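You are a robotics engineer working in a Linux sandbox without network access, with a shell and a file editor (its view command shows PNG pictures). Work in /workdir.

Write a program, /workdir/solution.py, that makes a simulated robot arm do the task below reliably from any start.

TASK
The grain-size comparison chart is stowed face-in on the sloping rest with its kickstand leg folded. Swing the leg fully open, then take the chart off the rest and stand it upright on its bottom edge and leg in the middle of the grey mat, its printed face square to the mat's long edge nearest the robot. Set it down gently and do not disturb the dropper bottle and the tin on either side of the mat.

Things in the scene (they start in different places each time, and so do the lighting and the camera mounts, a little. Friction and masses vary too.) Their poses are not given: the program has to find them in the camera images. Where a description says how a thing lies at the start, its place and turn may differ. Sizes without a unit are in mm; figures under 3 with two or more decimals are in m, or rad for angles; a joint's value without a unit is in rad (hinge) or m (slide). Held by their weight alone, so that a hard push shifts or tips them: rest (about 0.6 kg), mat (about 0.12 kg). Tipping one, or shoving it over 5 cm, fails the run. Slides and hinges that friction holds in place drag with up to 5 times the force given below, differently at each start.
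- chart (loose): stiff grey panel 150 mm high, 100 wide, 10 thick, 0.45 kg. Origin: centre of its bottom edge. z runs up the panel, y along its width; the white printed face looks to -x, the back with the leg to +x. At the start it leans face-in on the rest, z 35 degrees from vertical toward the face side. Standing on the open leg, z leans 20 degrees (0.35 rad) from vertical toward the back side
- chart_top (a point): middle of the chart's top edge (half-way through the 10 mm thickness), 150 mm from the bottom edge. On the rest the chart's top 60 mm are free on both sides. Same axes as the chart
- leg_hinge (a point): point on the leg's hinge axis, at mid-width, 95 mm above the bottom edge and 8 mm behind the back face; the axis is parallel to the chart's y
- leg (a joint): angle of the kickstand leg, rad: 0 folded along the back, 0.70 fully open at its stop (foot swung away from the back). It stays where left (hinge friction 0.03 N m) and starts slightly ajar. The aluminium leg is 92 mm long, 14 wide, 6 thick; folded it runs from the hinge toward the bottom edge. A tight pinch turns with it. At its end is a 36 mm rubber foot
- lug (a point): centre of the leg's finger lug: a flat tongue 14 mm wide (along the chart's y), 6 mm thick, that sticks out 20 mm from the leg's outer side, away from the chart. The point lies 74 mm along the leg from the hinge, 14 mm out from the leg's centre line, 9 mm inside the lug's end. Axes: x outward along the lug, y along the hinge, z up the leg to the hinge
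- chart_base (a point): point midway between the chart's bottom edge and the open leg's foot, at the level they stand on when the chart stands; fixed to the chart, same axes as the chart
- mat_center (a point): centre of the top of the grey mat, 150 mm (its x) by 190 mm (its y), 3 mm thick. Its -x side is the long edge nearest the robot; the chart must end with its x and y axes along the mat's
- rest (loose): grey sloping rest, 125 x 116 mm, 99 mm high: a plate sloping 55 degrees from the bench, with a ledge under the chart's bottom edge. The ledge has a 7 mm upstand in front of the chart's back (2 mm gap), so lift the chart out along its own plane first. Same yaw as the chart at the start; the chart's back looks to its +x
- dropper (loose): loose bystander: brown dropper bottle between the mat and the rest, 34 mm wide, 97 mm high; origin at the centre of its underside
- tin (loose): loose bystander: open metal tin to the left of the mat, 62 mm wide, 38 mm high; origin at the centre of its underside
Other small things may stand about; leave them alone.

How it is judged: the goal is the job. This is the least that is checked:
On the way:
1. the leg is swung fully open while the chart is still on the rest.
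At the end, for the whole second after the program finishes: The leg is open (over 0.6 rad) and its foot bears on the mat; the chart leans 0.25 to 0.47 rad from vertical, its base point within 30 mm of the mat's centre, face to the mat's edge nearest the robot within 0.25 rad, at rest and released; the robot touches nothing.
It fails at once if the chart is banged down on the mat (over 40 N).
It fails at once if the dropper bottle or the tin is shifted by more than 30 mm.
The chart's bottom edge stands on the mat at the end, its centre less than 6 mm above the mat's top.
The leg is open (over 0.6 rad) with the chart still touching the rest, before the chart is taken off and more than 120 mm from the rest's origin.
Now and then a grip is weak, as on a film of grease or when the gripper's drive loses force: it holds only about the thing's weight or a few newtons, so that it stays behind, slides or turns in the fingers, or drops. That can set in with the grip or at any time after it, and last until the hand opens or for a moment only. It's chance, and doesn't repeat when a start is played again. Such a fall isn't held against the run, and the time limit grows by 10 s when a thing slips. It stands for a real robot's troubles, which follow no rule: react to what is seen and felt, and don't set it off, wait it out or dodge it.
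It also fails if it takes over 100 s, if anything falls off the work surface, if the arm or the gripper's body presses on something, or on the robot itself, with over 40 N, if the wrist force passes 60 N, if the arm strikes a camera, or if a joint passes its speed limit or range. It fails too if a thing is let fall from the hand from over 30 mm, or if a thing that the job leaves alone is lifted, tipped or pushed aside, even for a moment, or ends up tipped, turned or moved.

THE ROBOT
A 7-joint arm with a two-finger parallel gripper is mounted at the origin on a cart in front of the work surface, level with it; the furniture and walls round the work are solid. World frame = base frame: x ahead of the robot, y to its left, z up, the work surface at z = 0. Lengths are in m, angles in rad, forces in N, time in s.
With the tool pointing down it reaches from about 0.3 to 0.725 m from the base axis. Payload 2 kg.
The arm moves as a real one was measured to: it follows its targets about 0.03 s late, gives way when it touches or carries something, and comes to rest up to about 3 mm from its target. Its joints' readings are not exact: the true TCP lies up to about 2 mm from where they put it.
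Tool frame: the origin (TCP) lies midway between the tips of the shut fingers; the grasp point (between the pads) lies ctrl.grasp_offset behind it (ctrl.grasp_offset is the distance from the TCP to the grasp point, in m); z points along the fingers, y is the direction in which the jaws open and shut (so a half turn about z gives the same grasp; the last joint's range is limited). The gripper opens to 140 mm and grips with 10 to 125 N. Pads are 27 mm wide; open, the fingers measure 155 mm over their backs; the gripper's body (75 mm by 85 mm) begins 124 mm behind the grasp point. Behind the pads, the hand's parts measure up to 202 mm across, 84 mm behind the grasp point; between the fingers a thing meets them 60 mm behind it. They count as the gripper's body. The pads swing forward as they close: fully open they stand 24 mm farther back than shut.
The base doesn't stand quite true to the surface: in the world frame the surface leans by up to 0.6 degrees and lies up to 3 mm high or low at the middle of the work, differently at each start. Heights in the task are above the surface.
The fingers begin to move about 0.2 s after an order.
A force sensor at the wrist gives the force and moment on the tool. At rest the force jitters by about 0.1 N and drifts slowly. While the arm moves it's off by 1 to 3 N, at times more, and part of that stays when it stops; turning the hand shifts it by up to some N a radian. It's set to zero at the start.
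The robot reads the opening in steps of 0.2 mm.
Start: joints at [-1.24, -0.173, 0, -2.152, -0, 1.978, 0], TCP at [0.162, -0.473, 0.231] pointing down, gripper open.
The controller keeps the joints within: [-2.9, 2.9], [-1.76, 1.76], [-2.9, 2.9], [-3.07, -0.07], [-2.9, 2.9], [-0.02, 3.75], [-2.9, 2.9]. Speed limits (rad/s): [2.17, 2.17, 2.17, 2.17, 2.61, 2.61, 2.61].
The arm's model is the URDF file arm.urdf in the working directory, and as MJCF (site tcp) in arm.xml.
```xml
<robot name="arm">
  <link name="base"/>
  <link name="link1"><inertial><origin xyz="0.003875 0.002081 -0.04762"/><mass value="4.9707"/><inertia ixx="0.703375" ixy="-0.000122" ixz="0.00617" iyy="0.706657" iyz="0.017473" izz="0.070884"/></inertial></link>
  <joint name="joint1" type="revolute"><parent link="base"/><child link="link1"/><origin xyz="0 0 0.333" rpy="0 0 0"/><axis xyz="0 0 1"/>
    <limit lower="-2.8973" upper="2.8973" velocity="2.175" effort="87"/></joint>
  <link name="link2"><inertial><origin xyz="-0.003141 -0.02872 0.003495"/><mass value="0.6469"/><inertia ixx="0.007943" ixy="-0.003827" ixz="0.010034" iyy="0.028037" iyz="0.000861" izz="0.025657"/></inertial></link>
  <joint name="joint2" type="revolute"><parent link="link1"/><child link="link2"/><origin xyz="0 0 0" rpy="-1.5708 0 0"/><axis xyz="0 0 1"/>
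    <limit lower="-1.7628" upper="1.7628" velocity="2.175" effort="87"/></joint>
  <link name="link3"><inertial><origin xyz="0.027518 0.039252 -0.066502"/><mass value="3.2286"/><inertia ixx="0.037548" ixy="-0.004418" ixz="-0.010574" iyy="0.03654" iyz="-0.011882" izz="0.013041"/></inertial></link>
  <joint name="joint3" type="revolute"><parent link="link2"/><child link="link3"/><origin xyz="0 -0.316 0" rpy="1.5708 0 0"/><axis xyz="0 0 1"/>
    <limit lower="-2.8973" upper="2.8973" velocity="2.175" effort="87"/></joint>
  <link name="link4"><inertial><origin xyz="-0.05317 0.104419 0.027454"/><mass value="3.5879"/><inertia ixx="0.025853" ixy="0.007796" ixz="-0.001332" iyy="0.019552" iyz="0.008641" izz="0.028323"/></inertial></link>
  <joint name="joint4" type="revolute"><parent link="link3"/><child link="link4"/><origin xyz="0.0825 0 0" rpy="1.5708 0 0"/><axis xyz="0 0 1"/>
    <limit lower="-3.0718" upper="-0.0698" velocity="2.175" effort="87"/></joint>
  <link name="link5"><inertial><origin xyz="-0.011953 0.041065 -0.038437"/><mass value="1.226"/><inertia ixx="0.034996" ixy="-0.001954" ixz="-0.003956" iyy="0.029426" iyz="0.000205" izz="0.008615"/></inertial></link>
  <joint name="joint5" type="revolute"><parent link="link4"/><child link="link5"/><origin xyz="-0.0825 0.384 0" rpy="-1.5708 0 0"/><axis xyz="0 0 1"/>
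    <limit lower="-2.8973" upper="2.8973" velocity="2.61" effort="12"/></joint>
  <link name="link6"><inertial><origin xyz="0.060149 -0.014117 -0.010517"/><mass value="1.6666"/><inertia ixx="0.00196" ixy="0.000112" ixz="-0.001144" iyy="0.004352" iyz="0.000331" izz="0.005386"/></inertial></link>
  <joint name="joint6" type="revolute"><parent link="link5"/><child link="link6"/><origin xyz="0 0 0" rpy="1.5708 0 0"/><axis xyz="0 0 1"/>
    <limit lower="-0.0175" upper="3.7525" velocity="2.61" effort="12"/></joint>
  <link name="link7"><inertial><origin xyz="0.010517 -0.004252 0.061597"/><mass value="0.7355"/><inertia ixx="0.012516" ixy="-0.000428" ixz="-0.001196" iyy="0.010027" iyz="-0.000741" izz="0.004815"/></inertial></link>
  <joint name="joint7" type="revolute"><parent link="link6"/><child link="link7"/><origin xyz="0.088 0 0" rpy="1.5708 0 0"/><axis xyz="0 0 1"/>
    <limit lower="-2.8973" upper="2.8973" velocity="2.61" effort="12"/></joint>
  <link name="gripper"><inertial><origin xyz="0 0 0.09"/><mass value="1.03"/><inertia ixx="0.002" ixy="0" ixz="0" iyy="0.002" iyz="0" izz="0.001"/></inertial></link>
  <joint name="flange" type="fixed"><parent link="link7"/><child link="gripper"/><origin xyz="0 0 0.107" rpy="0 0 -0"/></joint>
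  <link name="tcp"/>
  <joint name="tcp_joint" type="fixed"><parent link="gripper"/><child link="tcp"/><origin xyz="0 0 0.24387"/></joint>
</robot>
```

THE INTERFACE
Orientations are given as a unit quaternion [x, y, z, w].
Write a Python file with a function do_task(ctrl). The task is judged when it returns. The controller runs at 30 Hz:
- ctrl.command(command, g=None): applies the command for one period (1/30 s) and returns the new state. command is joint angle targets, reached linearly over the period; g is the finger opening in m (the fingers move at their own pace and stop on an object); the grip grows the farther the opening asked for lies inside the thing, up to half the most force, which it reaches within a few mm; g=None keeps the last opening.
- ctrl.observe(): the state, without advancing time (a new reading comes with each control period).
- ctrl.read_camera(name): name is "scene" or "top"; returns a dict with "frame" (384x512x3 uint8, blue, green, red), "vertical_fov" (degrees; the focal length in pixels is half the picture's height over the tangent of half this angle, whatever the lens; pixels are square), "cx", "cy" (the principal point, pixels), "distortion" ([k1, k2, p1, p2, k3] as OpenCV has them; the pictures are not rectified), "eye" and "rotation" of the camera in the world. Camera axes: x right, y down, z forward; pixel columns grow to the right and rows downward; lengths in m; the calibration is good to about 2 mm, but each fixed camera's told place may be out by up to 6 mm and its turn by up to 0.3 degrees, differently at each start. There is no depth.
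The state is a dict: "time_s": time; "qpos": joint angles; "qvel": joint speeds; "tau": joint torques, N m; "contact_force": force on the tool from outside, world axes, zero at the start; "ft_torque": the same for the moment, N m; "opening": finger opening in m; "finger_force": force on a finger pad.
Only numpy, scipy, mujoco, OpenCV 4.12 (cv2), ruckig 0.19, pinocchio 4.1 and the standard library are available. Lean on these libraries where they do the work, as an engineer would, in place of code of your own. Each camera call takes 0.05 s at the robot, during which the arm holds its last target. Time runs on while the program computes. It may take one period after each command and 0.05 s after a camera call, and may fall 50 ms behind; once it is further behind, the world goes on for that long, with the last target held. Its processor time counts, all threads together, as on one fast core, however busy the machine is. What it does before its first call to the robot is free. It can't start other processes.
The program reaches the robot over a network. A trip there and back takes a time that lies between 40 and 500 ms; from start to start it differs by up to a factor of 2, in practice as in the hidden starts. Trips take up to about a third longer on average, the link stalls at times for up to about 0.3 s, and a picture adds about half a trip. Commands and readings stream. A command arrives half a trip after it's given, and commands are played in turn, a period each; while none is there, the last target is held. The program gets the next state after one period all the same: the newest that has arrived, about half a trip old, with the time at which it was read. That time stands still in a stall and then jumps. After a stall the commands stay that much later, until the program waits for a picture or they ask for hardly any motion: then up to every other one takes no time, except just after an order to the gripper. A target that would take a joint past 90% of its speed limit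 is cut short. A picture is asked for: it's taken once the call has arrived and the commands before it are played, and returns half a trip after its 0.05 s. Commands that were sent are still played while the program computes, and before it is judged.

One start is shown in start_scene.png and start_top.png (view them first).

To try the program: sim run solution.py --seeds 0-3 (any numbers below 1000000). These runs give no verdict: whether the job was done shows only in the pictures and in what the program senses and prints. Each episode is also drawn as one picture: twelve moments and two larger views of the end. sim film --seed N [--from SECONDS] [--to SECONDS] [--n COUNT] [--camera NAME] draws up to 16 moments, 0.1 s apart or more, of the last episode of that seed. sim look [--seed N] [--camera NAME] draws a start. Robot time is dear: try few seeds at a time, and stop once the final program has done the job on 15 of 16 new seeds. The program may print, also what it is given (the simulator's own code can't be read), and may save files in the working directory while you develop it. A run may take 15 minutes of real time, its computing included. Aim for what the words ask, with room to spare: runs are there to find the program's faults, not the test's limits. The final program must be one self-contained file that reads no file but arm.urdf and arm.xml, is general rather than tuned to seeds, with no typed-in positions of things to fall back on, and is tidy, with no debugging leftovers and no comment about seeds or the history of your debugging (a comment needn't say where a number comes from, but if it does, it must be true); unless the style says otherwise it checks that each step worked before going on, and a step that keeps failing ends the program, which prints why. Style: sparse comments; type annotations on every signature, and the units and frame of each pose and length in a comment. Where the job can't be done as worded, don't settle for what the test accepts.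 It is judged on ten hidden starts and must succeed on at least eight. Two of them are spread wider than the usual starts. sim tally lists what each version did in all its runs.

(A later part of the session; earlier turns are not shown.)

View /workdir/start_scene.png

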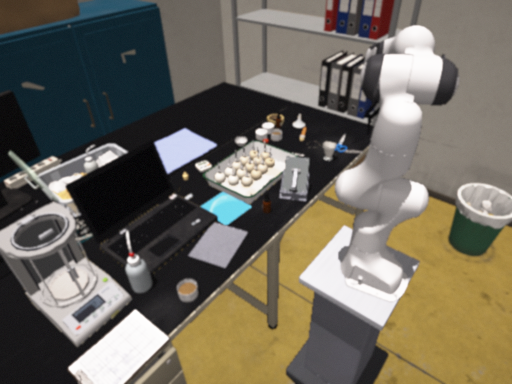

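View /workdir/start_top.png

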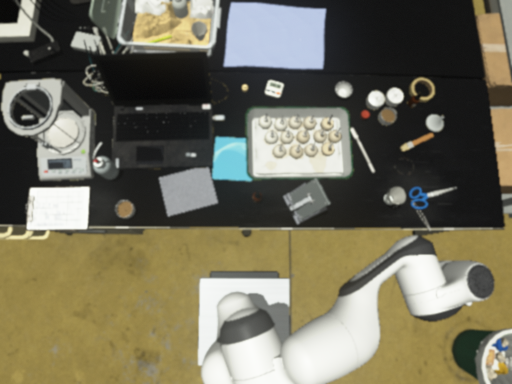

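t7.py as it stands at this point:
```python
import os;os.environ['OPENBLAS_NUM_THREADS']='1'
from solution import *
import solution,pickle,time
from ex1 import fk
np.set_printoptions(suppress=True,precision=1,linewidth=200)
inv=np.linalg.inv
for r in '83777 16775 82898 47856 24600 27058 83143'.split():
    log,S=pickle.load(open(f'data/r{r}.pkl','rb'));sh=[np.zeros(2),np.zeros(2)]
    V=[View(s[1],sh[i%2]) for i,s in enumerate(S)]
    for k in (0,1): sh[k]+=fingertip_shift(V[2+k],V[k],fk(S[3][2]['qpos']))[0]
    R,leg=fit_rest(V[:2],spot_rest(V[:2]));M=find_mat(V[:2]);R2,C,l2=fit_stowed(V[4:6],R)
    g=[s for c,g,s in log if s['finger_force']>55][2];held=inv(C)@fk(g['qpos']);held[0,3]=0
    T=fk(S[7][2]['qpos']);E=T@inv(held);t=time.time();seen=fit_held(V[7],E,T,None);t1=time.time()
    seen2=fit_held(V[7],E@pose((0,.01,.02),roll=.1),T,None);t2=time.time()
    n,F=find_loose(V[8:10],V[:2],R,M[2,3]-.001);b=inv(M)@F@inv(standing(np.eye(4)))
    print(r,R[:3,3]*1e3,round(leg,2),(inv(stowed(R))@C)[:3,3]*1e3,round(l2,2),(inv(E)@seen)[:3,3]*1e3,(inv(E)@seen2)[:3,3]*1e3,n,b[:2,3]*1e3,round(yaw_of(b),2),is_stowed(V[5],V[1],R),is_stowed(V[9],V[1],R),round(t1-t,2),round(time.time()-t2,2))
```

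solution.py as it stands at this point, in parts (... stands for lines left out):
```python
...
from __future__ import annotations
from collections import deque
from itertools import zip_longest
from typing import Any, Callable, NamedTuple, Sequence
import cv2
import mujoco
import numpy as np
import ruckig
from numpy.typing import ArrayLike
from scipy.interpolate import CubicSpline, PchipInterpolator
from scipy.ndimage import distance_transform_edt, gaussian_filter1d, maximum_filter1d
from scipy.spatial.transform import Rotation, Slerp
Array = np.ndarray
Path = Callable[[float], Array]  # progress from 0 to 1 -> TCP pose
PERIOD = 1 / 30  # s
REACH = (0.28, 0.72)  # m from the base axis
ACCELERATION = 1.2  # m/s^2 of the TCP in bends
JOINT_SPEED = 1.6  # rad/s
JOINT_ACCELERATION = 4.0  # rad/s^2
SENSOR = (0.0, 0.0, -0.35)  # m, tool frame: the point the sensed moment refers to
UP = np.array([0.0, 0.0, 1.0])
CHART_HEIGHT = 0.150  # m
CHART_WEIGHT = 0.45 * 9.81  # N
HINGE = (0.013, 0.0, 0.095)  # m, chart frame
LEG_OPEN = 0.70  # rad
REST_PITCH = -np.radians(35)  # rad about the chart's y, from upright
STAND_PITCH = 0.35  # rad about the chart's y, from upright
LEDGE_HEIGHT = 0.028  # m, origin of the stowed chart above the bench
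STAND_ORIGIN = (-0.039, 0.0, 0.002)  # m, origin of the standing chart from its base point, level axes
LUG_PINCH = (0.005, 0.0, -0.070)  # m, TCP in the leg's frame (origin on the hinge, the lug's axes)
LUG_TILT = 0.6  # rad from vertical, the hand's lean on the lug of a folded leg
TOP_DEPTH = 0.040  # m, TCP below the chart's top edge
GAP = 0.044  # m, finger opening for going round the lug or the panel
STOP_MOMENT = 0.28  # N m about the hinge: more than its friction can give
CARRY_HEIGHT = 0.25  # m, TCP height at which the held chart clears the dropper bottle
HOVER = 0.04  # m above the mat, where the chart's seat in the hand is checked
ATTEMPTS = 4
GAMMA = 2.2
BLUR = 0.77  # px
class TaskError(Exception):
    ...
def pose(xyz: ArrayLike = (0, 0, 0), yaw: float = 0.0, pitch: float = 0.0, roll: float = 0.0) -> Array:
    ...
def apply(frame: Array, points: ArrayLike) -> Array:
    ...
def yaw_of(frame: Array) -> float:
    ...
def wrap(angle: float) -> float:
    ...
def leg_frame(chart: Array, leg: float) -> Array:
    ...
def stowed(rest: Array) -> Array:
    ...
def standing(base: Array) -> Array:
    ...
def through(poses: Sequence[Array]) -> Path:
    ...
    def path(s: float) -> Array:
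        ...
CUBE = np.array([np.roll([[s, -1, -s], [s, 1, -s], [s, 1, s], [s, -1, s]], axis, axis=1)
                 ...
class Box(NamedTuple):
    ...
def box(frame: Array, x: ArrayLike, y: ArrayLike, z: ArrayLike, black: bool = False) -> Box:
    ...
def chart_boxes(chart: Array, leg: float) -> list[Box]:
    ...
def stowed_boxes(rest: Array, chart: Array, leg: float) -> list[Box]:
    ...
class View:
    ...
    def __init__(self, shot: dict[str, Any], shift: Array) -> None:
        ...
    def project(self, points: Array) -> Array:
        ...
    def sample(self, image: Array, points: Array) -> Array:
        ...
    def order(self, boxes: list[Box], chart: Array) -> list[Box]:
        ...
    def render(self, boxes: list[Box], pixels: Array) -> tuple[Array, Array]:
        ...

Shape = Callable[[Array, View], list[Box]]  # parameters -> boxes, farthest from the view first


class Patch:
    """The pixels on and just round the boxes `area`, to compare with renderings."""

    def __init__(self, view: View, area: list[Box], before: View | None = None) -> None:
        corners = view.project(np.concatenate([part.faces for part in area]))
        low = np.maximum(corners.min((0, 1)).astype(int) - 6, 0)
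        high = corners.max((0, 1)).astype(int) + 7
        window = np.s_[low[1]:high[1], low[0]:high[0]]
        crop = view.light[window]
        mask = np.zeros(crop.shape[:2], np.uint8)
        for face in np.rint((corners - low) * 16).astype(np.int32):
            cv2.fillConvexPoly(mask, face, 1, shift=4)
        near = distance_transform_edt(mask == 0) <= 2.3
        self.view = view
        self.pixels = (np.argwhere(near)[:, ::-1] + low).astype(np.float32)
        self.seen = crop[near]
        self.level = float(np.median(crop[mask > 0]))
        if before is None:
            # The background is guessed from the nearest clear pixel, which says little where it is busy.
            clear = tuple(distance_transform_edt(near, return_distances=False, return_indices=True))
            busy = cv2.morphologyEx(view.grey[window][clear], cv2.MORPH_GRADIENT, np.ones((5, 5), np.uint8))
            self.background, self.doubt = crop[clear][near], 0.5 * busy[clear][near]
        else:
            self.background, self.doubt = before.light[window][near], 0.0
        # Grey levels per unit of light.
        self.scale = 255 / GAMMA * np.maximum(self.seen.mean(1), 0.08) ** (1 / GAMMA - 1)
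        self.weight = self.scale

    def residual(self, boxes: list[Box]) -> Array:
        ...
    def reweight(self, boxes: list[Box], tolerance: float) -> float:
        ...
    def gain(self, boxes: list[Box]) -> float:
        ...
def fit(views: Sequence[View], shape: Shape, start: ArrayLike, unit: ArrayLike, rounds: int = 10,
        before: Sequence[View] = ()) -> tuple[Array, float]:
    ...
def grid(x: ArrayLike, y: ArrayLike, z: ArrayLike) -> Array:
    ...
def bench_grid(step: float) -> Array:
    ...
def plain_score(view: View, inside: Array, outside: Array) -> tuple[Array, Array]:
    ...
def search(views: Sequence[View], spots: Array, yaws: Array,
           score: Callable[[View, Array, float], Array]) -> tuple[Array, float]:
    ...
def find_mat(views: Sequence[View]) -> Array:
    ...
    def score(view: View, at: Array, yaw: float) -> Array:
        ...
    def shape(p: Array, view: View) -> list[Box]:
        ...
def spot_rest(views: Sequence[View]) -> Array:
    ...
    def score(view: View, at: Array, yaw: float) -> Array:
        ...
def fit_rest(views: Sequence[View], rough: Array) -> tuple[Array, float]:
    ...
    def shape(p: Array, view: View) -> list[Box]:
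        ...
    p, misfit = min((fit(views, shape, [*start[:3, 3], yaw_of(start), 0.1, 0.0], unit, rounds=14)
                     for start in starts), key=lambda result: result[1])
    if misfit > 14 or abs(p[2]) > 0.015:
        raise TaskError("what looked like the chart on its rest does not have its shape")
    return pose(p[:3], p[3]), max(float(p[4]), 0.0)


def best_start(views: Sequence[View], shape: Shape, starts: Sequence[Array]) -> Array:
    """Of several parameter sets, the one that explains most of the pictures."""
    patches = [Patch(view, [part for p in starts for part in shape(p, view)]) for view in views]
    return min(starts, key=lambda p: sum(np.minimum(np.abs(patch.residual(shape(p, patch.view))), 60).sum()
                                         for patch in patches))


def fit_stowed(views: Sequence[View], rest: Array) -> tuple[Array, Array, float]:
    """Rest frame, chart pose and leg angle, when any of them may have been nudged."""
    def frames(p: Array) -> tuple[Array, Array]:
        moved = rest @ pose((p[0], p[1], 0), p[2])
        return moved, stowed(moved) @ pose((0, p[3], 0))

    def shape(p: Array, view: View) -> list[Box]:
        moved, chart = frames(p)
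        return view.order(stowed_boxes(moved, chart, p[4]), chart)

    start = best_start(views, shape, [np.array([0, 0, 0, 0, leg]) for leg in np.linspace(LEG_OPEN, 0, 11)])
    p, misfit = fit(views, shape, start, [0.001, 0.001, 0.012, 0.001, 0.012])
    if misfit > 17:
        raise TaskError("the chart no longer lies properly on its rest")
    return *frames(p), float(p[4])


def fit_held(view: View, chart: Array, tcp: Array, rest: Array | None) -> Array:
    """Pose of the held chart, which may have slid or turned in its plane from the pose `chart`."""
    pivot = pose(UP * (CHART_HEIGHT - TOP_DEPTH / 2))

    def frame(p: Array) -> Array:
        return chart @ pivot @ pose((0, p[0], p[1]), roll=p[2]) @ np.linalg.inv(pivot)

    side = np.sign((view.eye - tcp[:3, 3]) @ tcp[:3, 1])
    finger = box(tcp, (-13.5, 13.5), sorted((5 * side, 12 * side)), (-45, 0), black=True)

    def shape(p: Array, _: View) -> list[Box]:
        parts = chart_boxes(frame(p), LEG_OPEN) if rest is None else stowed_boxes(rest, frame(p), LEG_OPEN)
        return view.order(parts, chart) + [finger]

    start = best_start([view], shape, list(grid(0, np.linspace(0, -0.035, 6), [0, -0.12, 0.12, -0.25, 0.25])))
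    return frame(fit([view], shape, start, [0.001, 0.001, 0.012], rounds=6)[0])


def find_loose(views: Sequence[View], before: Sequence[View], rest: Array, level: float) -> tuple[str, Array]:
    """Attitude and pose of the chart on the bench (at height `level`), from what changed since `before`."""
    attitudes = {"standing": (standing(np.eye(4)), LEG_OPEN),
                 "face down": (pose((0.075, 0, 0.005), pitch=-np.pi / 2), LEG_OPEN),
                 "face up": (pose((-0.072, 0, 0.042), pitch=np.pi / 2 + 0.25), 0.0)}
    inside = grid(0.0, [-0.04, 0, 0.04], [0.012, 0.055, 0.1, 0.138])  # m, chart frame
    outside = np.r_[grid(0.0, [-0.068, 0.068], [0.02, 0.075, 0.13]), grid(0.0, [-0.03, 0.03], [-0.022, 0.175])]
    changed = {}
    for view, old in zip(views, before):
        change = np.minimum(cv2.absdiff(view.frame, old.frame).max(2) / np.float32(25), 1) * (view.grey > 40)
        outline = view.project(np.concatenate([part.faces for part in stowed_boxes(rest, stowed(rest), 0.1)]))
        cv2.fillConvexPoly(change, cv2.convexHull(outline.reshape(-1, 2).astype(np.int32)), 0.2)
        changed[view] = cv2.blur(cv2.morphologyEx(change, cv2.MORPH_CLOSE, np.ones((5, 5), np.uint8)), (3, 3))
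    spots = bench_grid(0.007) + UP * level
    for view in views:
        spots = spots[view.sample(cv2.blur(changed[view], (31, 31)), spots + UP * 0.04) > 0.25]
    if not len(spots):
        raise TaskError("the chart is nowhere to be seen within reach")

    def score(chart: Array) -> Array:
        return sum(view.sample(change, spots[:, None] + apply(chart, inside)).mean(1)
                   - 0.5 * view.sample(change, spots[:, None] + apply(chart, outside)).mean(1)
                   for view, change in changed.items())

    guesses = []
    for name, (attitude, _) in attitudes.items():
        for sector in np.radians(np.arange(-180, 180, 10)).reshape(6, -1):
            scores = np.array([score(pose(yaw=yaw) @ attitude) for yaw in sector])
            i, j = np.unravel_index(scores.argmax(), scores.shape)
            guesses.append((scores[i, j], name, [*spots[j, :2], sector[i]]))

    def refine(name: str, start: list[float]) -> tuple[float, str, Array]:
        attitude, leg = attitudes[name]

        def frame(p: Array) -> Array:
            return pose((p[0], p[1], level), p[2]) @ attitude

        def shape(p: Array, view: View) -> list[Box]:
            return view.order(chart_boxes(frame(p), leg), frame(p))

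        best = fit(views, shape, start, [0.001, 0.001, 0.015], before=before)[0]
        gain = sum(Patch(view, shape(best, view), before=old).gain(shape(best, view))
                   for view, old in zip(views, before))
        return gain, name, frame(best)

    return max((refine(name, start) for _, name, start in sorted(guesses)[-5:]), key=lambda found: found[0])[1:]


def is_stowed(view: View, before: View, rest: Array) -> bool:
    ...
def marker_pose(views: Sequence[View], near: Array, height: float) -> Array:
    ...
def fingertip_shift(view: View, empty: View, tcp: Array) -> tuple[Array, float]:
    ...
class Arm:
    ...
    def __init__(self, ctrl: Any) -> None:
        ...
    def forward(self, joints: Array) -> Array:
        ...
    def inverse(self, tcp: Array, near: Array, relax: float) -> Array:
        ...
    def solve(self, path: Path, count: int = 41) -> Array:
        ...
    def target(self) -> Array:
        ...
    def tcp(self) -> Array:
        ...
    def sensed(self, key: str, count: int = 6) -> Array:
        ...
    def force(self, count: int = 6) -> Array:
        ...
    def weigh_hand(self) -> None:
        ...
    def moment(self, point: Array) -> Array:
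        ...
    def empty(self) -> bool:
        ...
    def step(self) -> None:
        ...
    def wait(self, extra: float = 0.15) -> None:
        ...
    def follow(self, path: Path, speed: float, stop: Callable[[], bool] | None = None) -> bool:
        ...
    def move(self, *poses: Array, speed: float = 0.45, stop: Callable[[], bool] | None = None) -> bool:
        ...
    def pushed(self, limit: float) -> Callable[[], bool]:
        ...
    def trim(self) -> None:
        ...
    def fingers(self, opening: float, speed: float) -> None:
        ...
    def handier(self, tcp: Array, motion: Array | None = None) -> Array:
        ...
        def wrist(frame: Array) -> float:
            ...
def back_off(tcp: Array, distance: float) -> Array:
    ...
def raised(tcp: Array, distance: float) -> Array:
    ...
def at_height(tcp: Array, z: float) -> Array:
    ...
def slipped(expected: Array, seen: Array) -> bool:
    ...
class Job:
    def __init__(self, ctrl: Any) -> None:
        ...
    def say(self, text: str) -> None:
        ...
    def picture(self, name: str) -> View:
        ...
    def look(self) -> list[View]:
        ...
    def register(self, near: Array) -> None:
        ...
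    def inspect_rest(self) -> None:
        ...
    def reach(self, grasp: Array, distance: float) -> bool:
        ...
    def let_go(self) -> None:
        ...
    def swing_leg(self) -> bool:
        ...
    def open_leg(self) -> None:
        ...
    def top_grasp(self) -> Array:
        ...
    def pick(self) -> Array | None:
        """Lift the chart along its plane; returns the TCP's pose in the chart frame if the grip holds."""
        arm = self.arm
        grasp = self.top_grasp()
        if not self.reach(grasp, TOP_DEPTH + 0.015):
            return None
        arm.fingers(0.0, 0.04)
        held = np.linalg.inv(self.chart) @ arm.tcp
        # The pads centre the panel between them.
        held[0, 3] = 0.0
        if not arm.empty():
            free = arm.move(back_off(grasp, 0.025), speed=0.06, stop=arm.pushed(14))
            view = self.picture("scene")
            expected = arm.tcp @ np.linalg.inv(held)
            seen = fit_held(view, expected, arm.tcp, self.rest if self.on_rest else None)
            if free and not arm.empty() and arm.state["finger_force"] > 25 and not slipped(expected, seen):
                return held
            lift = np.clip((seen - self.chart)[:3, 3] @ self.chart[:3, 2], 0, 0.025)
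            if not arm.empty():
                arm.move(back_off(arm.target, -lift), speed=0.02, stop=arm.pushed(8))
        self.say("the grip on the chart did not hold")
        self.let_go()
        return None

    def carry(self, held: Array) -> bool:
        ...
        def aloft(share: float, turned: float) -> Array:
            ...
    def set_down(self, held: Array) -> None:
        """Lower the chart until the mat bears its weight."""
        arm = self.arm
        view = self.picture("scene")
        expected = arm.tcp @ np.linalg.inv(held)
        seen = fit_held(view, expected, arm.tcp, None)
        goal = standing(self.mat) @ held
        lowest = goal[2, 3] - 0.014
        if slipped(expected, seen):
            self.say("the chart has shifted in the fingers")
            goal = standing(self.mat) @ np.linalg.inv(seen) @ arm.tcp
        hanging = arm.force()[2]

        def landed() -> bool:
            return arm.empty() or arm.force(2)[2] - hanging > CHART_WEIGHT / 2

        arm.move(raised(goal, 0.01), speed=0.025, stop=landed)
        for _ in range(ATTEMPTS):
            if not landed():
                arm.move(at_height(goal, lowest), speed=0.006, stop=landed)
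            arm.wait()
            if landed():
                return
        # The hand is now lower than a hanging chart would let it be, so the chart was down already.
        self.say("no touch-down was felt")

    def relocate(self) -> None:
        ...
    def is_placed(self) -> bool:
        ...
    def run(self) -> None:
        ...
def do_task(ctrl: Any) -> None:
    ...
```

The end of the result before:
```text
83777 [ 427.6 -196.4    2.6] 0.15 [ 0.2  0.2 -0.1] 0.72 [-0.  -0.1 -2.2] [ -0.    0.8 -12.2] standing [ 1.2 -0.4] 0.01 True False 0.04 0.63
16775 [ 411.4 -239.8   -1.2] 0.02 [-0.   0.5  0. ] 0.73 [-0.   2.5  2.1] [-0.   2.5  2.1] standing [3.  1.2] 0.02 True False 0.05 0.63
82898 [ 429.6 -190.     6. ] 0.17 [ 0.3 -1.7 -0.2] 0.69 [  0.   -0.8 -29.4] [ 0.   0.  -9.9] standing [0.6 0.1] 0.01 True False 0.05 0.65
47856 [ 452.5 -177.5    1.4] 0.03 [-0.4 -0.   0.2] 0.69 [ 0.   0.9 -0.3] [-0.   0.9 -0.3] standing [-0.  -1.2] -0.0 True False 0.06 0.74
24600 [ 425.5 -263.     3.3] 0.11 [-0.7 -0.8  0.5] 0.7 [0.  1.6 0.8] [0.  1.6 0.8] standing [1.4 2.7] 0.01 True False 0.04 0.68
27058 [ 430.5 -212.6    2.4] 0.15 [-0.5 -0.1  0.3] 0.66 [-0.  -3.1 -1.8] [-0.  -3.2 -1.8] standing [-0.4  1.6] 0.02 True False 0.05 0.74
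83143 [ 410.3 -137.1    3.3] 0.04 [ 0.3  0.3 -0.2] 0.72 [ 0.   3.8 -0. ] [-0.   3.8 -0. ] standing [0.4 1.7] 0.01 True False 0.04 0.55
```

```bash
cd /workdir; cat > ed.py <<'E'
s=open('solution.py').read()
def between(a,b,new):
    global s
    i=s.index(a);j=s.index(b,i) if b else len(s);s=s[:i]+new+s[j:];open('solution.py','w').write(s)
def rep(a,b):
    global s
    assert a in s,a
    s=s.replace(a,b);open('solution.py','w').write(s)
E
python3 - <<'E'
from ed import *
between('        if before is None:','        # Grey levels per','''        # The nearest clear pixel gives the background's colour or, with an earlier picture, its shading.
        clear = tuple(distance_transform_edt(near, return_distances=False, return_indices=True))
        if before is None:
            busy = cv2.morphologyEx(view.grey[window][clear], cv2.MORPH_GRADIENT, np.ones((5, 5), np.uint8))
            self.background, self.doubt = crop[clear][near], 0.5 * busy[clear][near]
        else:
            old = before.light[window]
            shading = np.clip((crop.sum(2) + 0.1) / (old.sum(2) + 0.1), 0.25, 1.1)
            self.background, self.doubt = (old * shading[clear][..., None])[near], 0.0
''')
between('def best_start','def fit_stowed','')
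rep('''    start = best_start(views, shape, [np.array([0, 0, 0, 0, leg]) for leg in np.linspace(LEG_OPEN, 0, 11)])
''','''    start = best_of(views, shape, [np.array([0, 0, 0, 0, leg]) for leg in np.linspace(LEG_OPEN, 0, 11)])
''')
rep('def grid(','''def best_of(views: Sequence[View], shape: Shape, choices: Sequence[Array], before: Sequence[View] = ()) -> Array:
    """Of several parameter sets, the one that explains the pictures best."""
    patches = [Patch(view, [part for p in choices for part in shape(p, view)], old)
               for view, old in zip_longest(views, before)]
    return min(choices, key=lambda p: sum(np.minimum(np.abs(patch.residual(shape(p, patch.view))), 60).sum()
                                          for patch in patches))


def grid(''')
rep('def fit_held(view: View, chart','def fit_held(view: View, first: View, chart')
between('    start = best_start([view]','def find_loose','''    before = [first] if rest is None else []
    starts = [np.zeros(3)] + [best_of([view], shape, list(grid(0, slides, np.linspace(-0.3, 0.3, 7))), before)
                              for slides in ([0, -0.006], [-0.012, -0.018], [-0.024, -0.03])]
    fits = [fit([view], shape, start, [0.001, 0.001, 0.012], 8, before)[0] for start in starts]
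    return frame(best_of([view], shape, fits, before))


''')
rep('fit_held(view, expected','fit_held(view, self.first[1], expected')
E
sed -i 's/fit_held(V\[7\],/fit_held(V[7],V[1],/g' t7.py; python3 t7.py
```

```text
83777 [ 427.6 -196.4    2.6] 0.15 [ 0.2  0.2 -0.1] 0.72 [-0.   1.  -2.5] [-0.   0.9 -2.1] standing [ 1.2 -0.4] 0.01 True False 0.16 0.74
16775 [ 411.4 -239.8   -1.2] 0.02 [-0.   0.5  0. ] 0.73 [-0.   2.1  2.3] [-0.   2.1  2.3] standing [3.1 1.2] 0.01 True False 0.19 0.72
82898 [ 429.6 -190.     6. ] 0.17 [ 0.3 -1.7 -0.2] 0.69 [ -0.   -0.6 -28.3] [ 0.   1.1 -4.3] standing [0.4 0.2] 0.02 True False 0.17 0.71
47856 [ 452.5 -177.5    1.4] 0.03 [-0.4 -0.   0.2] 0.69 [ 0.   1.2 -1.9] [ 0.   1.2 -1.6] standing [ 0.  -1.3] -0.0 True False 0.16 0.76
24600 [ 425.5 -263.     3.3] 0.11 [-0.7 -0.8  0.5] 0.7 [0.  1.6 0.4] [0.  1.6 0.4] standing [1.5 2.7] 0.01 True False 0.15 0.73
27058 [ 430.5 -212.6    2.4] 0.15 [-0.5 -0.1  0.3] 0.66 [-0.  -3.4 -2.8] [-0.  -2.8 -2.5] standing [-0.2  1.6] 0.03 True False 0.16 0.79
83143 [ 410.3 -137.1    3.3] 0.04 [ 0.3  0.3 -0.2] 0.72 [-0.   4.7 -1.2] [ 0.   4.2 -0.5] standing [0.3 1.8] 0.01 True False 0.16 0.61
```

```bash
cd /workdir; cat >> t7.py <<'E'
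    v=V[7];c=np.rint(v.project(apply(E,(0,0,.06)))).astype(int)-45
    im=cv2.resize(v.frame[c[1]:c[1]+90,c[0]+15:c[0]+75],None,fx=8,fy=8,interpolation=cv2.INTER_CUBIC)
    cv2.polylines(im,((v.project(chart_boxes(seen,.7)[1].faces)-c-(15,0)+.5)*8).astype(np.int32),True,(0,255,0));globals().setdefault('I',[]).append(im)
cv2.imwrite('z.png',np.vstack([np.hstack(I[:4]),np.hstack(I[3:])]))
E
python3 t7.py >/dev/null
```

View /workdir/z.png

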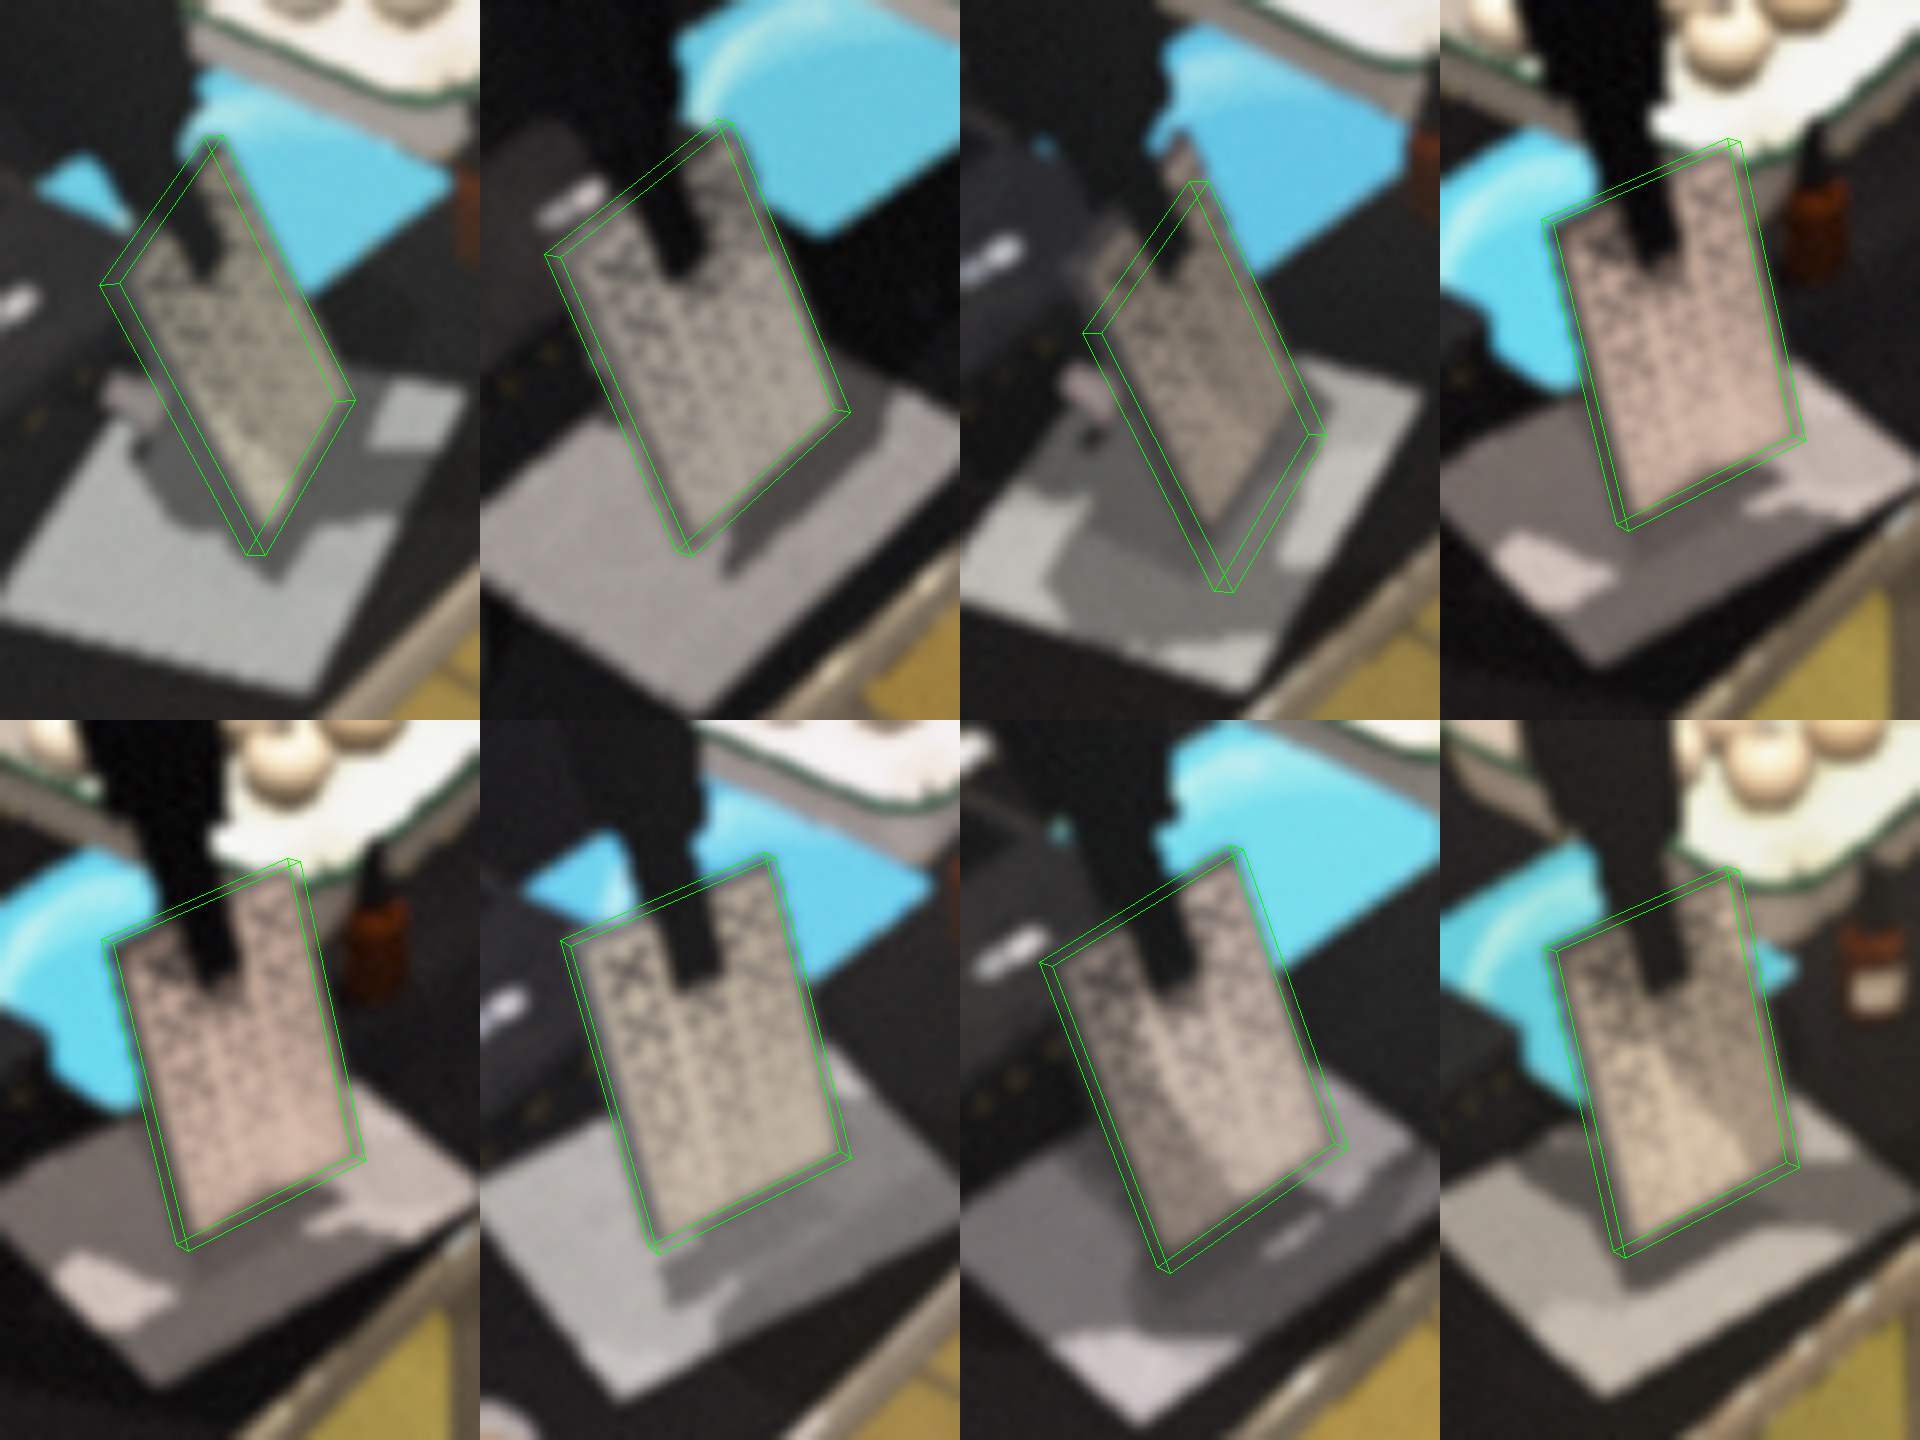

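```bash
cd /workdir; python3 - <<'E'
from ed import *
rep('before: View | None = None) -> None:','before: View | None = None, any_shadow: bool = False) -> None:')
rep('(old * shading[clear][..., None])[near], 0.0','(old * (shading if any_shadow else shading[clear])[..., None])[near], 0.0')
rep('for part in shape(p, view)], old)','for part in shape(p, view)], old, any_shadow=True)')
E
python3 t7.py
cat >> wrap.py <<'E'
_sl=slipped
def slipped(e,s):
    d=np.linalg.inv(e)@s; print('   inhand',(d[:3,3]*1e3).round(1),round(d[2,1],3)); return _sl(e,s)
E
cat solution.py wrap.py > dev.py; sim run dev.py --seeds 1,3,9,10
```

```text
83777 [ 427.6 -196.4    2.6] 0.15 [ 0.2  0.2 -0.1] 0.72 [-0.   1.  -2.5] [-0.   1.  -2.5] standing [ 1.2 -0.4] 0.01 True False 0.16 0.71
16775 [ 411.4 -239.8   -1.2] 0.02 [-0.   0.5  0. ] 0.73 [-0.   2.1  2.3] [-0.   2.1  2.3] standing [3.1 1.2] 0.01 True False 0.19 0.69
82898 [ 429.6 -190.     6. ] 0.17 [ 0.3 -1.7 -0.2] 0.69 [ 0.   1.1 -4.3] [ 0.   1.1 -4.3] standing [0.4 0.2] 0.02 True False 0.16 0.71
47856 [ 452.5 -177.5    1.4] 0.03 [-0.4 -0.   0.2] 0.69 [ 0.   1.2 -1.9] [ 0.   1.2 -1.6] standing [ 0.  -1.3] -0.0 True False 0.16 0.73
24600 [ 425.5 -263.     3.3] 0.11 [-0.7 -0.8  0.5] 0.7 [0.  1.6 0.4] [0.  1.6 0.4] standing [1.5 2.7] 0.01 True False 0.17 0.8
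27058 [ 430.5 -212.6    2.4] 0.15 [-0.5 -0.1  0.3] 0.66 [-0.  -2.6 -7.1] [-0.  -2.8 -2.5] standing [-0.2  1.6] 0.03 True False 0.17 0.83
83143 [ 410.3 -137.1    3.3] 0.04 [ 0.3  0.3 -0.2] 0.72 [ 0.   4.2 -0.5] [ 0.   4.1 -0.5] standing [0.3 1.8] 0.01 True False 0.16 0.67
seed 1: ran (26.27 s, 1.42 s of it while the program computed)
  peaks (forces smoothed over 0.04 s; joint_speed as a share of its limit): {'wrist_N': 5.45, 'joint_speed': 0.66}
  printed:
     18.5 s: swung to 0.82 rad against 0.29 N m
     24.6 s: leg seen at 0.72 rad
    Giving up: the arm cannot reach [ 0.444 -0.42   0.221].
    /workdir/data/r94746.pkl
seed 3: ran (20.65 s, 1.33 s of it while the program computed)
  peaks (forces smoothed over 0.04 s; joint_speed as a share of its limit): {'wrist_N': 5.28, 'joint_speed': 0.78}
  printed:
     17.0 s: swung to 0.85 rad against 0.29 N m
    Giving up: the arm cannot reach [ 0.426 -0.441  0.221].
    /workdir/data/r53672.pkl
seed 9: ran (43.85 s, 2.2 s of it while the program computed)
  peaks (forces smoothed over 0.04 s; joint_speed as a share of its limit): {'wrist_N': 7.53, 'joint_speed': 0.7}
  printed:
     14.6 s: swung to 0.76 rad against 0.34 N m
     19.6 s: leg seen at 0.73 rad
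       inhand [ 0.  -1.6 -0.4] -0.009
       inhand [-0.   2.2 -0.2] 0.009
     41.9 s: the chart stands 2 mm from the mat's centre, turned by 0.00 rad
    Done: the chart stands on the mat.
    /workdir/data/r16683.pkl
seed 10: ran (45.04 s, 2.35 s of it while the program computed)
  peaks (forces smoothed over 0.04 s; joint_speed as a share of its limit): {'wrist_N': 7.1, 'joint_speed': 0.76}
  printed:
     16.2 s: swung to 0.79 rad against 0.34 N m
     21.3 s: leg seen at 0.75 rad
       inhand [-0.   4.3  0.7] 0.034
       inhand [0.  4.8 4.8] 0.008
     43.1 s: the chart stands 5 mm from the mat's centre, turned by 0.02 rad
    Done: the chart stands on the mat.
    /workdir/data/r68377.pkl
seed 1 drawn, picture: /workdir/pics/film_22_1.png
seed 3 drawn, picture: /workdir/pics/film_22_3.png
seed 9 drawn, picture: /workdir/pics/film_22_9.png
seed 10 drawn, picture: /workdir/pics/film_22_10.png
4 run
```

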